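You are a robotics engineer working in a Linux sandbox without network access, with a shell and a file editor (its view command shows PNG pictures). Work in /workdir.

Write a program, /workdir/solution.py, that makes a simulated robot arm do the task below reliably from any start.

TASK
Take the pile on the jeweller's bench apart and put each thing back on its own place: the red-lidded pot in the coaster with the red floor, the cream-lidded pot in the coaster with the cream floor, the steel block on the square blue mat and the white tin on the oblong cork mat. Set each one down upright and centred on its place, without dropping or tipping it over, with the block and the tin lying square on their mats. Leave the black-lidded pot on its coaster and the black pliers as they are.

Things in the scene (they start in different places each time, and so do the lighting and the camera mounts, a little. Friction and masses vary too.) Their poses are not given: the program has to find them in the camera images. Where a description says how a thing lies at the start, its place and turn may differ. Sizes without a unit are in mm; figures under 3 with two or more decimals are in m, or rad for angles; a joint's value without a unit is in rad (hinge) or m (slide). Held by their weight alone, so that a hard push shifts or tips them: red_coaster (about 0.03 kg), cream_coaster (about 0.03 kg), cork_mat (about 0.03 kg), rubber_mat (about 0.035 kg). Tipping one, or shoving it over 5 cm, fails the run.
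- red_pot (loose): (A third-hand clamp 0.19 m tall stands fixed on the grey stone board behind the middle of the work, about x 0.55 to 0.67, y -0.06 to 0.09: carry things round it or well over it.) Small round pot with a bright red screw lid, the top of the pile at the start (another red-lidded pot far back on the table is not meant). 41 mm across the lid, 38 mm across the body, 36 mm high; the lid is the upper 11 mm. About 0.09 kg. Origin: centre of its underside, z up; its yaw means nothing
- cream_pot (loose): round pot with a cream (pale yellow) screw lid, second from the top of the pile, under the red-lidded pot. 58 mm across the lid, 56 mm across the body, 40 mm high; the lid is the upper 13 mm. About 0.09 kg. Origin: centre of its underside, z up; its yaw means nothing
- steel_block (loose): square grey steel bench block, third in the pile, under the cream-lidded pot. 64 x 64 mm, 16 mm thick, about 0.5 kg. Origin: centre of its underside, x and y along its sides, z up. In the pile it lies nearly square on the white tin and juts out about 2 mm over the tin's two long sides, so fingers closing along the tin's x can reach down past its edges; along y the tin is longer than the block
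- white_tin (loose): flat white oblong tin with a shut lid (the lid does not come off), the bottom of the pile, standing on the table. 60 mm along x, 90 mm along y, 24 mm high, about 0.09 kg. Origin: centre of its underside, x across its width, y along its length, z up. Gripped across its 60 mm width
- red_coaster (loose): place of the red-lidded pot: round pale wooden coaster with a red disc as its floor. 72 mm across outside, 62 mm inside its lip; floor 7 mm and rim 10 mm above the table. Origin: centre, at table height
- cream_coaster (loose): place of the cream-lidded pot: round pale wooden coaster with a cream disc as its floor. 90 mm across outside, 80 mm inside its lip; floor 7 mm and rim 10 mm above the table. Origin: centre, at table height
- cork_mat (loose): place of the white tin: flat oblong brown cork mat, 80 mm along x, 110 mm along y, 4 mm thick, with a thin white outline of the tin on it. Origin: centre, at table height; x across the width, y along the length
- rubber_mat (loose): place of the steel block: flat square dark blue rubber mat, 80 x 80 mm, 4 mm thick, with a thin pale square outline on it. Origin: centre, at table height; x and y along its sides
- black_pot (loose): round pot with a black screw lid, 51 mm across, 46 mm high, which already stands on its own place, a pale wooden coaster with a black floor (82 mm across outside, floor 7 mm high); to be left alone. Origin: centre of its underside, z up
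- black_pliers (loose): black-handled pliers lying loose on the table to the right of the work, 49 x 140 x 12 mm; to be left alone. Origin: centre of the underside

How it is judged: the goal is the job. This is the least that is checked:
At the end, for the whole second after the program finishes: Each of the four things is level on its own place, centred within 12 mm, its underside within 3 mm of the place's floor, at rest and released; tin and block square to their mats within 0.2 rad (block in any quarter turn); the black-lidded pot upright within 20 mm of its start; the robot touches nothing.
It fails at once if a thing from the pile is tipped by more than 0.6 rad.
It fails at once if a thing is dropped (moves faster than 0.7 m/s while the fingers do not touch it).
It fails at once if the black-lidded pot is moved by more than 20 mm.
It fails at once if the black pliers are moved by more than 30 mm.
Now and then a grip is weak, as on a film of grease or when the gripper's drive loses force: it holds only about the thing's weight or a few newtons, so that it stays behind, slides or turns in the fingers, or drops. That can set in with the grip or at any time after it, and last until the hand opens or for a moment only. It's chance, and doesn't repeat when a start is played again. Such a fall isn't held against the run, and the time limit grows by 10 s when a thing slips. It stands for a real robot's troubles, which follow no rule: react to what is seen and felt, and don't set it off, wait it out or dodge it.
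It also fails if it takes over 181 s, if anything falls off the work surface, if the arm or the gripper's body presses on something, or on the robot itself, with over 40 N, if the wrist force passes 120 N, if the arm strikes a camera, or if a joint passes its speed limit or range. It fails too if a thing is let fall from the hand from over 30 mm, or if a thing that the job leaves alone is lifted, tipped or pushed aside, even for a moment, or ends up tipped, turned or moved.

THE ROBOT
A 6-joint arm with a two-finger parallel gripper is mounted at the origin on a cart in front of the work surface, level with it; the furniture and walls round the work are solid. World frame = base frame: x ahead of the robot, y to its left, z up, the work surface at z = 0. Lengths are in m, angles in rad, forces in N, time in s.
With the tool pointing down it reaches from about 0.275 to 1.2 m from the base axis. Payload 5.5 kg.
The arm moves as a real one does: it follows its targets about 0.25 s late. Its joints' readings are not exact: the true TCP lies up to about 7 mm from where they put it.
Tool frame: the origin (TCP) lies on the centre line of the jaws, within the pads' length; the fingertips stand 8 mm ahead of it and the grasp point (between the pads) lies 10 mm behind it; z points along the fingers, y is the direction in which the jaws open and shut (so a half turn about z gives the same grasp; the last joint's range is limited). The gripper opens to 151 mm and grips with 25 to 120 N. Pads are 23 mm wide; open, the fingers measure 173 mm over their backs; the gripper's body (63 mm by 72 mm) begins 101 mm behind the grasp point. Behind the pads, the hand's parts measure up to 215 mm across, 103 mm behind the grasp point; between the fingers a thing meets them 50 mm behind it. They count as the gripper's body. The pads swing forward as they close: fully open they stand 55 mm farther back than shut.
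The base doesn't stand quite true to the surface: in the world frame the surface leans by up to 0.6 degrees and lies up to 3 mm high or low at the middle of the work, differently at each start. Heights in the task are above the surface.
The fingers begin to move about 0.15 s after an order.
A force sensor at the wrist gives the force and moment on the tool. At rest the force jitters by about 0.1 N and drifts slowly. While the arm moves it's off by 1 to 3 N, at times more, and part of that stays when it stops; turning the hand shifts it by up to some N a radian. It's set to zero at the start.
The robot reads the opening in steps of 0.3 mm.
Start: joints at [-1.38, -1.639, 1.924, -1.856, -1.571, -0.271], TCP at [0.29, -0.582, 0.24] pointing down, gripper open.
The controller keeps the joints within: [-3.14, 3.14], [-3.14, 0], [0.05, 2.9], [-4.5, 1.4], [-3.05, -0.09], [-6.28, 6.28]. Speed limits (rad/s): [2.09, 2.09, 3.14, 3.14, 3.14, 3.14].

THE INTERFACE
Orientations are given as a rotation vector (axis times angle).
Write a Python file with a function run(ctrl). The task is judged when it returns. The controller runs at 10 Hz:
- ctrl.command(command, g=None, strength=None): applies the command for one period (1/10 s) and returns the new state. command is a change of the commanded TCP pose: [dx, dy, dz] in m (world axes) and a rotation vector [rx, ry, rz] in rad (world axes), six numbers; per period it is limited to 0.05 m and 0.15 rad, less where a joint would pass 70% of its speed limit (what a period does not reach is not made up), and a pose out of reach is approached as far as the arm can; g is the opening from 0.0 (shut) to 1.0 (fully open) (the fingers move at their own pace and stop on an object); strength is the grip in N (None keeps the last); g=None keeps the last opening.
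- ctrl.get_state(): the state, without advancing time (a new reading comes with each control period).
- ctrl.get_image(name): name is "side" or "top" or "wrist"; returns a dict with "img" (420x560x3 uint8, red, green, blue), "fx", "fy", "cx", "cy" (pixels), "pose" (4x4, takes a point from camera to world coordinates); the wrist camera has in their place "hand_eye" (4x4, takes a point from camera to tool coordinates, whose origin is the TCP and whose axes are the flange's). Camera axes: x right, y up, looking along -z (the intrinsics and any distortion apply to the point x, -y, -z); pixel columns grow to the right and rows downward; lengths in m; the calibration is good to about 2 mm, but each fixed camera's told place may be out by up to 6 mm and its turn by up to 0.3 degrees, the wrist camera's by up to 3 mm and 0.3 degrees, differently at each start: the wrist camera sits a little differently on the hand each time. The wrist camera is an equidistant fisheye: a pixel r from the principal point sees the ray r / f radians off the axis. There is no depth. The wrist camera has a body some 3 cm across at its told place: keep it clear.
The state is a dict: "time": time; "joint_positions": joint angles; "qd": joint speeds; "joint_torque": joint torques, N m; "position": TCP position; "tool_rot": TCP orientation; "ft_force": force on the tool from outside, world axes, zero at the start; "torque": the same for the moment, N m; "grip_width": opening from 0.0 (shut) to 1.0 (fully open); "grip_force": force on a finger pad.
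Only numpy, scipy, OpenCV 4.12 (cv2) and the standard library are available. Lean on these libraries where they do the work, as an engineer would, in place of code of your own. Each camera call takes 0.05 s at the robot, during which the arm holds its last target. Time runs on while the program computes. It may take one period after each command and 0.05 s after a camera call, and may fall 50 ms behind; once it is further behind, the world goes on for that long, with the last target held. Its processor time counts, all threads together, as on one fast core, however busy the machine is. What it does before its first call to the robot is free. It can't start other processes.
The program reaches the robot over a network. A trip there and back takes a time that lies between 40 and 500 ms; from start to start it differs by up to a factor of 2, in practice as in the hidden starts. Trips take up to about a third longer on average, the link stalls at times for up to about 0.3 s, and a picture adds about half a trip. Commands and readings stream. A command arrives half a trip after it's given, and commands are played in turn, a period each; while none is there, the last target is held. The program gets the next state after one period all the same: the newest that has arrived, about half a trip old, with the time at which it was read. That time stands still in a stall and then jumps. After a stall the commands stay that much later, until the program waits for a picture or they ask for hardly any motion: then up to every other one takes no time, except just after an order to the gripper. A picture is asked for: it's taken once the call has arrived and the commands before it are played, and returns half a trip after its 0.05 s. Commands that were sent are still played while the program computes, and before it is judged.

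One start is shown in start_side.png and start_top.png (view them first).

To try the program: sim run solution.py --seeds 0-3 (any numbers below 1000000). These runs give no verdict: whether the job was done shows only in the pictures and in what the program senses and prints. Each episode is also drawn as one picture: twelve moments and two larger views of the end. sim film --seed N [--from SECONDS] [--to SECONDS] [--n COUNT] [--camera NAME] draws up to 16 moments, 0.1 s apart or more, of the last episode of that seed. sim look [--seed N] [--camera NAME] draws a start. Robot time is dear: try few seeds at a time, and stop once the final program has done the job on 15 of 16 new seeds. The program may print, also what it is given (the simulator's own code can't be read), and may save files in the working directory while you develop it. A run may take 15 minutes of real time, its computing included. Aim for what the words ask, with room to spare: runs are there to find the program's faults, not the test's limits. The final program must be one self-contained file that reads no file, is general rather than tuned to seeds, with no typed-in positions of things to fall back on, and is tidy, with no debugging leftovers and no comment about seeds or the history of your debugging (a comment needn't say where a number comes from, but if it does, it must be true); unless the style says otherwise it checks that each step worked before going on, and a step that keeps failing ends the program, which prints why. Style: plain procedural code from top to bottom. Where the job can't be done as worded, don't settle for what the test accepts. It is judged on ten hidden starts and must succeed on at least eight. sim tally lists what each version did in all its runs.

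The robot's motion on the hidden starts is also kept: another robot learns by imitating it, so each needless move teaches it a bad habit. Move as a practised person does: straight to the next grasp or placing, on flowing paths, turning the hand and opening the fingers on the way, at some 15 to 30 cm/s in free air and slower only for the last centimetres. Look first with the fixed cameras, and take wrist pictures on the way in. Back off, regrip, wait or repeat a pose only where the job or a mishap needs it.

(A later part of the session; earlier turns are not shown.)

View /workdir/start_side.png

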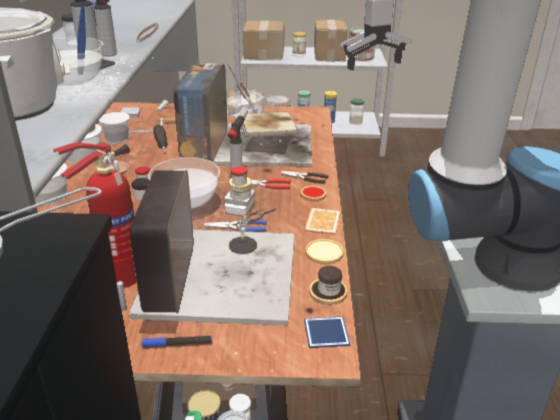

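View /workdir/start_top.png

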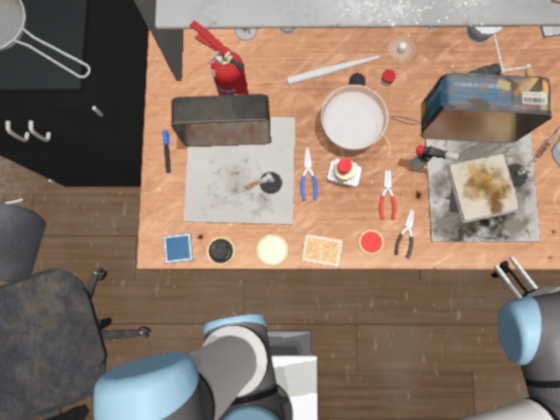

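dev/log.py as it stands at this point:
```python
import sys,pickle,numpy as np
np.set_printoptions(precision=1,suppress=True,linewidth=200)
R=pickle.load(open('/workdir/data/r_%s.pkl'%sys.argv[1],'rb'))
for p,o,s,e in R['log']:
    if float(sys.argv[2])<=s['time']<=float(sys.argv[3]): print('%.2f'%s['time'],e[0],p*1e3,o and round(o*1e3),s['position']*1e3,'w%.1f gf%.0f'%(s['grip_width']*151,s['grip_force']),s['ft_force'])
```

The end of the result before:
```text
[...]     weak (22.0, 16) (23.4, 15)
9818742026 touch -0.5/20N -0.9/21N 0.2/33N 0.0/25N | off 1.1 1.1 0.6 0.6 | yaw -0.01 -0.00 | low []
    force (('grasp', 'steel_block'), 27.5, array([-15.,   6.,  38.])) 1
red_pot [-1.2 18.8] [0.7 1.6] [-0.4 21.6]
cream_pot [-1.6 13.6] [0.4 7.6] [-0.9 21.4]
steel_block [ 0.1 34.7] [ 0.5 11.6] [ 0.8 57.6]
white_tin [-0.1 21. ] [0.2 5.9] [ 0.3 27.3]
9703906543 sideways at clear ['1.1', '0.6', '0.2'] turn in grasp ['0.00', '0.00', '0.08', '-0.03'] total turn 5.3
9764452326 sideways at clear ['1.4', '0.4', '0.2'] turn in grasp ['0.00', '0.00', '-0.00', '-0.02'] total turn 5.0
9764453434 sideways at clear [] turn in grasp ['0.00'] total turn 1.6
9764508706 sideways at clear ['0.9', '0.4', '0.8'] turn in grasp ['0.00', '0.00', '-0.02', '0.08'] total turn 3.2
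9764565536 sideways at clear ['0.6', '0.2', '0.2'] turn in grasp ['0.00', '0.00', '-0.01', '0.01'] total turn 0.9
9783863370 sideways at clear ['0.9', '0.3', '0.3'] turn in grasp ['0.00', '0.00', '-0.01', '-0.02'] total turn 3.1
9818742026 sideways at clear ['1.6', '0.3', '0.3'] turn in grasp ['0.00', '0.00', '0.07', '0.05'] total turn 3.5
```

```bash
cd /workdir; python3 dev/log.py 9764453434 4.6 13|cut -c1-140; python3 dev/show.py 9764453434; python3 dev/log.py 9783863370 20.5 34|cut -c1-140 | awk 'NR%2==0'
```

View /workdir/pics/p.png

```text
4.66 grasp [ 453.7 -164.3  113.   461.8] 61 [ 449.7 -161.2  143. ] w60.9 gf0 [-0.  -0.   0.9]
4.75 grasp [ 453.7 -164.3  105.5  461.8] 61 [ 451.1 -162.3  137.7] w60.9 gf0 [ 0.5  0.7 -0.2]
4.83 grasp [ 453.7 -164.3   99.9  461.8] 61 [ 452.2 -163.1  131.8] w60.9 gf0 [0.1 0.5 0.2]
4.96 grasp [ 453.7 -164.3   96.5  461.8] 61 [ 453.1 -163.8  122.2] w60.9 gf0 [ 0.8 -0.9 -0. ]
5.06 grasp [ 453.7 -164.3   95.1  461.8] 61 [ 453.4 -164.1  114.5] w60.9 gf0 [-0.7 -1.   0.8]
5.16 grasp [ 453.7 -164.3   94.7  461.8] 61 [ 453.5 -164.2  107.7] w60.9 gf0 [0.2 0.3 0.1]
5.26 grasp [ 453.7 -164.3   94.7  461.8] 0.0 [ 453.6 -164.2  102.5] w60.9 gf0 [ 0.2 -0.6  0.6]
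5.36 grasp [ 453.7 -164.3   94.7  461.8] 0.0 [ 453.6 -164.2   98.9] w60.9 gf0 [-0.   0.  -0.1]
5.46 grasp [ 453.7 -164.3   94.7  461.8] 0.0 [ 453.6 -164.2   96.8] w60.9 gf0 [ 0.  -0.2 -0. ]
5.55 grasp [ 453.7 -164.3   94.7  461.8] 0.0 [ 453.6 -164.2   95.8] w52.0 gf0 [0.2 0.1 0.1]
5.66 grasp [ 453.7 -164.3   94.7  461.8] 0.0 [ 453.9 -164.4   95.5] w38.3 gf25 [-0.9  1.1  7.6]
5.72 carry [ 453.7 -164.3   95.1  461.8] None [ 454.  -164.5   95.5] w38.3 gf25 [-1.4  0.9  9.3]
5.86 carry [ 453.7 -164.3   96.6  461.8] None [ 454.  -164.5   95.3] w38.3 gf26 [ 0.6 -0.6  2.3]
5.96 carry [ 453.6 -163.8   99.9  461.8] None [ 453.8 -164.4   95. ] w38.8 gf11 [ 0.7 -0.6  1.5]
6.06 carry [ 453.6 -163.8   99.9  461.8] None [ 453.7 -164.3   95.1] w39.1 gf11 [ 0.4 -0.2 -0.5]
6.16 carry [ 453.6 -163.9   99.9  461.8] None [ 453.6 -164.1   95.8] w39.1 gf11 [ 0.5 -0.4 -0.6]
6.24 carry [ 453.6 -164.    99.9  461.8] None [ 453.6 -164.    97.1] w39.1 gf11 [ 0.5 -0.3 -0.5]
6.36 carry [ 453.7 -164.1   99.9  461.8] None [ 453.6 -163.9   98.6] w39.1 gf11 [ 0.  -0.4 -0.4]
6.45 carry [ 453.7 -164.2   99.9  461.8] None [ 453.6 -163.8   99.2] w39.1 gf11 [-0.  -0.2 -0.4]
6.55 carry [ 453.7 -164.3   99.9  461.8] None [ 453.6 -163.9   99.5] w39.1 gf11 [ 0.1  0.1 -0.4]
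6.66 carry [ 453.7 -164.3   99.9  461.8] None [ 453.6 -164.    99.7] w39.1 gf11 [ 0.   0.1 -0.5]
6.76 carry [ 453.7 -164.3   99.   461.8] None [ 453.6 -164.    99.8] w39.1 gf11 [ 0.1  0.2 -0.6]
6.85 carry [ 453.7 -164.3   98.   461.8] None [ 453.6 -164.1   99.8] w39.1 gf11 [ 0.1  0.2 -0.7]
6.95 carry [ 453.7 -164.3   97.1  461.8] None [ 453.6 -164.2   99.8] w39.1 gf11 [ 0.2  0.2 -0.7]
7.06 carry [ 453.7 -164.3   96.1  461.8] None [ 453.6 -164.2   99.4] w39.1 gf11 [-0.1  0.2 -0.6]
7.15 carry [ 453.7 -164.3   95.1  461.8] None [ 453.6 -164.2   98.8] w39.1 gf11 [ 0.   0.3 -0.4]
7.26 carry [ 453.7 -164.3   98.8  461.8] 55 [ 453.6 -164.2   97.9] w39.1 gf11 [ 0.1  0.3 -0.5]
7.36 approach [ 453.7 -164.3   99.2  461.8] None [ 453.6 -164.2   97. ] w39.1 gf11 [ 0.1  0.3 -0.9]
7.46 approach [ 453.7 -164.3  100.7  461.8] None [ 453.6 -164.2   96.5] w39.1 gf11 [ 0.1 -0.3 -0.8]
7.55 approach [ 453.7 -164.3  104.4  461.8] None [ 453.6 -164.2   97.1] w48.1 gf0 [-0.2 -0.2  0.6]
7.66 approach [ 453.7 -164.3  110.5  461.8] None [ 453.7 -164.3   98.2] w55.3 gf0 [0.1 0.  0.5]
7.74 approach [ 453.7 -164.3  118.7  461.8] None [ 453.6 -164.3   99.2] w55.3 gf0 [ 0.4 -0.1  0.3]
7.84 approach [ 453.7 -164.3  127.7  461.8] 61 [ 453.6 -164.2  101.3] w55.3 gf0 [0.4 0.1 0.1]
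7.96 approach [ 453.7 -164.3  135.9  461.8] 61 [ 453.6 -164.2  105.9] w55.3 gf0 [-0.3  0.8 -0.5]
8.04 approach [ 453.7 -164.3  142.   461.8] 61 [ 453.6 -164.3  110.6] w55.3 gf0 [-0.1 -0.6 -0.8]
8.16 approach [ 453.7 -164.3  145.6  461.8] 61 [ 453.7 -164.3  118.9] w60.9 gf0 [ 1.3 -0.2 -0.4]
8.26 approach [ 453.7 -164.3  147.2  461.8] 61 [ 453.8 -164.4  126.6] w60.9 gf0 [ 0.1 -0.6  0.2]
8.35 approach [ 453.7 -164.3  147.6  461.8] 61 [ 453.8 -164.4  133.1] w60.9 gf0 [-0.1 -0.7 -0.3]
8.45 approach [ 453.7 -164.3  147.6  461.8] None [ 453.8 -164.4  138.8] w60.9 gf0 [-0.5 -0.2  0.2]
8.56 approach [ 453.7 -164.3  147.6  461.8] None [ 453.8 -164.4  143. ] w60.9 gf0 [ 0.  -0.4  0.2]
8.66 approach [ 453.7 -164.3  147.6  461.8] None [ 453.8 -164.4  145.3] w60.9 gf0 [0.2 0.3 0.4]
9.28 grasp [ 453.7 -164.3  147.2  461.8] None [ 453.7 -164.3  147.5] w60.9 gf0 [-0.2 -0.3  0.1]
9.37 grasp [ 453.8 -164.6  145.8  461.8] None [ 453.7 -164.3  147.5] w60.9 gf0 [-0.2 -0.2  0.2]
9.47 grasp [ 453.9 -164.9  142.6  461.8] None [ 453.7 -164.3  147.5] w60.9 gf0 [-0.1 -0.2 -0.1]
9.56 grasp [ 454.1 -165.3  137.1  461.8] None [ 453.7 -164.3  147.3] w60.9 gf0 [-0.1 -0.3 -0. ]
9.68 grasp [ 454.2 -165.7  129.7  461.8] None [ 453.8 -164.5  146.4] w60.9 gf0 [0.3 0.1 0.4]
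9.78 grasp [ 454.3 -165.9  121.2  461.8] None [ 453.9 -164.7  144.4] w60.9 gf0 [-0.1  0.2  0.8]
9.87 grasp [ 454.3 -166.   112.7  461.8] 61 [ 454.  -165.   141.1] w60.9 gf0 [-0.   0.2  1.5]
9.97 grasp [ 454.3 -166.   105.3  461.8] 61 [ 454.2 -165.4  135.3] w60.9 gf0 [0.2 0.2 0.9]
10.07 grasp [ 454.3 -166.    99.8  461.8] 61 [ 454.3 -165.7  128.8] w60.9 gf0 [0.5 0.2 1.2]
10.17 grasp [ 454.3 -166.    96.4  461.8] 61 [ 454.4 -165.9  122.3] w60.9 gf0 [ 0.6 -0.3  1.4]
10.27 grasp [ 454.3 -166.    95.   461.8] 61 [ 454.4 -166.   115. ] w60.9 gf0 [ 1.1 -0.4  0.7]
10.38 grasp [ 454.3 -166.    94.7  461.8] 61 [ 454.3 -166.   107.8] w60.9 gf0 [-0.2  0.4 -0.5]
10.47 grasp [ 454.3 -166.    94.7  461.8] 0.0 [ 454.3 -166.   102.6] w60.9 gf0 [ 0.4  0.6 -0.2]
10.57 grasp [ 454.3 -166.    94.7  461.8] 0.0 [ 454.3 -166.    99.2] w60.9 gf0 [ 0.7  0.1 -0.4]
10.68 grasp [ 454.3 -166.    94.7  461.8] 0.0 [ 454.3 -165.9   96.8] w60.9 gf0 [0.3 0.  0.4]
10.77 grasp [ 454.3 -166.    94.7  461.8] 0.0 [ 454.3 -165.9   95.8] w53.4 gf0 [ 0.4 -0.4 -0.2]
10.88 grasp [ 454.3 -166.    94.7  461.8] 0.0 [ 454.4 -166.1   95.3] w38.3 gf25 [ 0.6 -0.3  7. ]
10.97 carry [ 454.3 -166.    95.1  461.8] None [ 454.7 -166.3   95.4] w38.3 gf25 [-1.2  0.9  9.3]
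11.07 carry [ 454.3 -166.    96.8  461.8] None [ 454.7 -166.3   95.4] w38.3 gf25 [-1.6  1.2 10.4]
11.16 carry [ 454.2 -165.2  100.4  461.8] None [ 454.8 -166.3   95.4] w38.3 gf25 [-1.5  1.1 10.5]
11.26 carry [ 453.8 -161.5  105.5  461.8] None [ 454.7 -166.3   95.4] w38.3 gf25 [ 0.3 -0.5  5.5]
11.38 carry [ 452.7 -153.1  110.2  461.8] None [ 454.3 -165.9   95.8] w38.3 gf25 [ 0.3 -0.2 -0.8]
11.47 carry [ 451.1 -140.5  111.5  461.8] None [ 454.2 -165.3   97.7] w38.3 gf25 [ 0.3 -0.3 -1.2]
11.57 carry [ 449.3 -126.6  107.2  461.8] None [ 454.  -163.7  100.7] w38.3 gf25 [ 0.1 -0.5 -1.2]
11.68 carry [ 447.8 -115.1   98.8  461.8] None [ 453.5 -158.9  104.8] w38.3 gf25 [ 0.8 -1.1 -1.1]
11.77 carry [ 447.  -108.2   89.3  461.8] None [ 452.7 -151.8  107.5] w38.3 gf25 [ 1.2 -0.1  0.1]
11.88 carry [ 446.6 -105.5   82.   461.8] None [ 451.5 -140.6  107.6] w38.3 gf25 [ 0.2 -0.8  0.5]
11.97 carry [ 446.5 -104.9   78.3  461.8] None [ 450.  -129.4  104. ] w38.3 gf25 [-0.2  1.4 -0.1]
12.07 carry [ 446.5 -104.9   77.3  461.8] None [ 448.8 -119.9   97.8] w38.3 gf25 [1.  0.7 0.2]
12.17 carry [ 446.5 -104.9   77.3  461.8] None [ 449.1 -114.4   92.8] w38.3 gf29 [-0.3  3.  31.2]
12.28 carry [ 446.5 -104.9   77.3  461.8] None [ 450.4 -111.1   88.6] w38.3 gf38 [ 2.2  5.2 49.2]
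12.38 carry [ 446.5 -104.9   77.3  461.8] None [ 451.2 -109.8   86.1] w38.3 gf51 [-3.9  4.4 75.7]
  3.6 approach  red_pot       (array([ 8.6, -6.8, -4.6,  0. ]), array([ 453.6, -164.3,   75.4,    0. ])) 0.88 0.97
  3.6 approach  red_coaster   (array([ 7.4, -5.6, -5. ,  0. ]), array([437.4, -35.6,  -5. ,   0. ])) 0.84 0.93
  3.6 approach  cream_coaster (array([ 7.3, -3.5, -4.7,  0. ]), array([437.3,  94. ,  -4.7,   0. ])) 0.71 0.88
  3.6 approach  cork_mat      (array([  7.7,   1.4,  -9.5, -25. ]), array([452.7, 241.4,  -9.5, 175. ])) 0.68 1.00
  8.9 approach  red_pot       (array([ 0.9, -1.5,  0.6,  0. ]), array([ 454.5, -165.8,   76.2,    0. ])) 0.93 0.89
  8.9 approach  red_coaster   (array([-0.1,  0.4, -2. ,  0. ]), array([437.4, -35.2,  -6.6,   0. ])) 0.88 0.95
  8.9 approach  cream_coaster (array([ 0.7,  0.8, -1.5,  0. ]), array([438. ,  94.8,  -6.1,   0. ])) 0.77 0.92
  8.9 approach  cork_mat      (array([ 1.1,  2.1, -2.4, -4.7]), array([454.3, 241.3,  -9.3, 170. ])) 0.86 1.00
[(0.0, 'approach'), (3.6, 'grasp'), (5.7, 'carry'), (7.3, 'approach'), (8.9, 'grasp'), (10.9, 'carry')]
20.60 grasp [  543.4   281.2    63.  -1109.1] 78 [543.5 281.4  85. ] w77.9 gf0 [ 0.7 -0.1 -0.5]
20.79 grasp [  543.4   281.2    62.7 -1109.1] 0.0 [543.4 281.2  72.9] w77.9 gf0 [ 0.  -0.  -0.8]
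21.01 grasp [  543.4   281.2    62.7 -1109.1] 0.0 [543.3 281.2  65.4] w77.9 gf0 [ 0.5  0.  -0.3]
21.20 grasp [  543.4   281.2    62.7 -1109.1] 0.0 [543.4 281.2  63.4] w60.9 gf0 [1.5 0.5 0.5]
21.38 carry [  543.4   281.2    63.1 -1109.1] None [543.9 281.3  63.5] w56.4 gf25 [-2.4 -0.3 11.4]
21.51 carry [  542.9   280.5    68.6 -1109.1] None [544.  281.3  63.5] w56.4 gf25 [-2.4 -0.4 12.1]
21.82 carry [  535.6   269.     79.  -1109.1] None [543.6 281.2  63.7] w56.4 gf26 [ 0.8  0.3 -0.5]
22.01 carry [  515.2   236.8    84.3 -1109.1] None [543.2 281.1  64.7] w57.0 gf16 [ 0.8  0.3 -0.6]
22.20 carry [  487.9   192.7    81.2 -1109.1] None [541.7 278.6  69.7] w57.0 gf15 [ 2.   0.2 -1.3]
22.41 carry [  466.1   145.6    74.4 -1109.1] None [532.7 263.9  78.3] w57.0 gf15 [ 0.8  1.5 -0.4]
22.60 carry [  455.1    95.8    66.9 -1109.1] None [514.7 234.3  82.6] w57.0 gf15 [1.  0.7 0.3]
22.82 carry [  450.9    57.3    61.3 -1109.1] None [488.9 188.9  80.5] w57.0 gf15 [ 0.6  1.3 -1.3]
23.01 carry [  449.5    43.1    59.3 -1109.1] None [470.2 144.2  74.7] w57.0 gf15 [ 0.1  0.5 -1.4]
23.07 carry [  449.4    42.2    59.1 -1109.1] None [466.1 130.2  72.6] w57.0 gf15 [ 0.6  2.3 -2.8]
23.40 carry [  449.4    42.2    59.1 -1109.1] None [452.9  64.7  62.5] w57.0 gf15 [ 0.4 -0.4 -3. ]
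24.28 set_down [  448.7    37.4    58.8 -1109.1] None [449.3  42.2  59.1] w57.0 gf15 [-0.   0.2 -1.4]
24.48 set_down [  445.7    14.1    56.6 -1109.1] None [449.2  41.7  59. ] w57.0 gf15 [-0.   0.  -1.1]
24.68 set_down [  441.6   -16.3    50.1 -1109.1] None [448.5  35.9  58.6] w57.0 gf15 [ 0.5  1.2 -0.9]
24.88 set_down [  439.9   -29.2    40.6 -1109.2] None [446.2  16.6  56.4] w57.0 gf15 [ 0.7  0.  -0.2]
25.07 set_down [  439.8   -30.     34.3 -1109.2] None [443.2  -7.5  51.2] w57.0 gf15 [ 0.   1.2 -0.7]
25.27 set_down [  439.8   -30.     32.7 -1109.2] None [441.  -22.6  43.9] w57.0 gf15 [ 0.1  0.3 -0.8]
25.46 set_down [  439.8   -30.     32.3 -1109.2] None [440.  -28.1  37.3] w57.0 gf15 [ 0.8 -0.1 -1.1]
25.68 set_down [  439.8   -30.     31.6 -1109.2] None [439.8 -29.6  33.8] w57.0 gf15 [ 0.6 -0.2 -0.7]
25.88 set_down [  439.8   -30.     31.  -1109.2] None [439.7 -29.9  32.6] w57.0 gf15 [ 0.6  0.3 -0.6]
26.08 set_down [  439.8   -30.     30.3 -1109.2] None [439.7 -30.   31.8] w57.0 gf15 [ 0.3  0.4 -0.9]
26.28 set_down [  439.8   -30.     29.7 -1109.2] None [439.7 -30.   31.1] w57.0 gf15 [ 0.3  0.3 -0.7]
26.48 set_down [  439.8   -30.     29.1 -1109.2] None [439.7 -30.   30.5] w57.0 gf15 [ 0.4  0.4 -0.6]
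26.67 set_down [  439.8   -30.     28.4 -1109.2] None [439.8 -30.   29.9] w57.0 gf15 [ 0.4  0.2 -0.7]
26.88 set_down [  439.8   -30.     27.8 -1109.2] None [439.7 -30.   29.2] w57.0 gf15 [0.2 0.9 0.6]
27.07 set_down [  439.8   -30.     27.1 -1109.2] None [439.9 -30.1  28.7] w57.0 gf15 [-0.5  0.5  2. ]
27.27 set_down [  439.8   -30.     26.5 -1109.2] None [439.9 -30.1  28.1] w57.0 gf15 [0.  0.1 1.9]
27.48 set_down [  439.8   -30.     25.9 -1109.2] None [439.9 -30.1  27.5] w57.0 gf15 [-0.   0.2  2. ]
27.68 set_down [  439.8   -30.     25.2 -1109.2] None [439.9 -30.1  26.9] w57.0 gf15 [0.  0.1 1.8]
27.88 set_down [  439.8   -30.     24.6 -1109.2] None [439.9 -30.1  26.3] w57.0 gf15 [-0.1  0.3  2.2]
28.07 set_down [  439.8   -30.     23.9 -1109.2] None [439.9 -30.1  25.7] w57.0 gf15 [-0.   0.4  1.8]
28.27 set_down [  439.8   -30.     25.3 -1109.2] 73 [439.9 -30.1  25. ] w57.0 gf15 [-0.3 -0.   2.2]
28.48 set_down [  439.8   -30.     25.3 -1109.2] None [439.9 -30.1  24.3] w57.0 gf15 [-0.4 -0.1  2. ]
29.09 approach [  439.8   -30.     25.7 -1109.2] None [439.8 -30.   25.3] w73.5 gf0 [ 0.6 -0.1  0.3]
29.29 approach [  439.8   -30.     31.3 -1109.2] None [439.8 -30.1  25.3] w73.5 gf0 [ 0.5 -0.2  0.3]
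29.48 approach [  439.8   -30.     46.6 -1109.2] None [439.8 -30.   26. ] w73.5 gf0 [ 0.6  0.  -0.4]
29.69 approach [  440.    -28.7    66.6 -1104.4] None [439.7 -30.   31.4] w73.5 gf0 [ 0.7 -0.3 -0.2]
29.88 approach [  441.6   -13.8    81.5 -1051.9] 84 [439.9 -30.   43.7] w73.5 gf0 [1.  1.1 0.2]
30.07 approach [ 445.9   24.4   86.6 -917. ] 84 [440.2 -28.7  59.3] w73.5 gf0 [-0.6 -0.7 -0.2]
30.27 approach [ 451.6   74.7   86.4 -739.8] 84 [441.7 -17.3  75. ] w83.8 gf0 [ 0.7 -0.5  0.6]
30.48 approach [ 459.7  124.9   85.2 -559.7] 84 [445.7  13.8  83.5] w84.1 gf0 [ 0.6  0.2 -0.2]
30.69 approach [ 476.6  172.    83.8 -379.5] 84 [451.4  59.9  85.8] w84.1 gf0 [-0.8 -1.7  0.3]
30.88 approach [ 502.   216.2   82.4 -199.4] 84 [459.1 106.2  85.7] w84.1 gf0 [-0.6 -0.1 -1.7]
31.09 approach [526.9 255.2  81.2 -37.1] 84 [474.1 155.3  84.8] w84.1 gf0 [ 2.   0.  -0.6]
31.28 approach [540.7 276.9  80.5  52.9] 84 [495.1 198.1  83.8] w84.1 gf0 [ 0.9 -0.2 -0.4]
31.49 approach [543.4 281.2  80.3  70.8] 84 [519.3 239.7  82.5] w84.1 gf0 [ 0.7  0.9 -0.9]
31.69 approach [543.4 281.2  80.3  70.8] None [534.9 266.3  81.3] w84.1 gf0 [1.1 0.3 0.4]
32.38 grasp [543.4 281.2  80.1  70.3] None [543.3 281.1  80.4] w84.1 gf0 [ 0.8 -0.2  0.3]
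32.59 grasp [544.  280.8  76.   65.9] None [543.4 281.2  80.4] w84.1 gf0 [ 0.9 -0.1  0.4]
32.79 grasp [544.7 280.3  64.8  59.6] None [543.5 281.1  79.9] w84.1 gf0 [ 0.8 -0.3  0.5]
32.98 grasp [545.  280.1  49.9  57.3] 84 [543.9 280.9  76.7] w84.1 gf0 [ 0.4 -0.4  0.2]
33.17 grasp [545.  280.1  38.6  57.3] 84 [544.5 280.6  69.5] w84.1 gf0 [0.9 1.  0.2]
33.38 grasp [545.  280.1  34.5  57.3] 84 [544.9 280.3  56.5] w84.1 gf0 [ 0.9 -1.1 -0.3]
33.60 grasp [545.  280.1  34.2  57.3] 0.0 [544.9 280.2  43.3] w84.1 gf0 [ 0.5 -0.1 -0.1]
33.79 grasp [545.  280.1  34.2  57.3] 0.0 [544.9 280.1  37.1] w84.1 gf0 [0.4 0.1 0.5]
34.00 grasp [545.  280.1  34.2  57.3] 0.0 [545.  280.3  34.9] w67.0 gf0 [0.9 1.  1.1]
```

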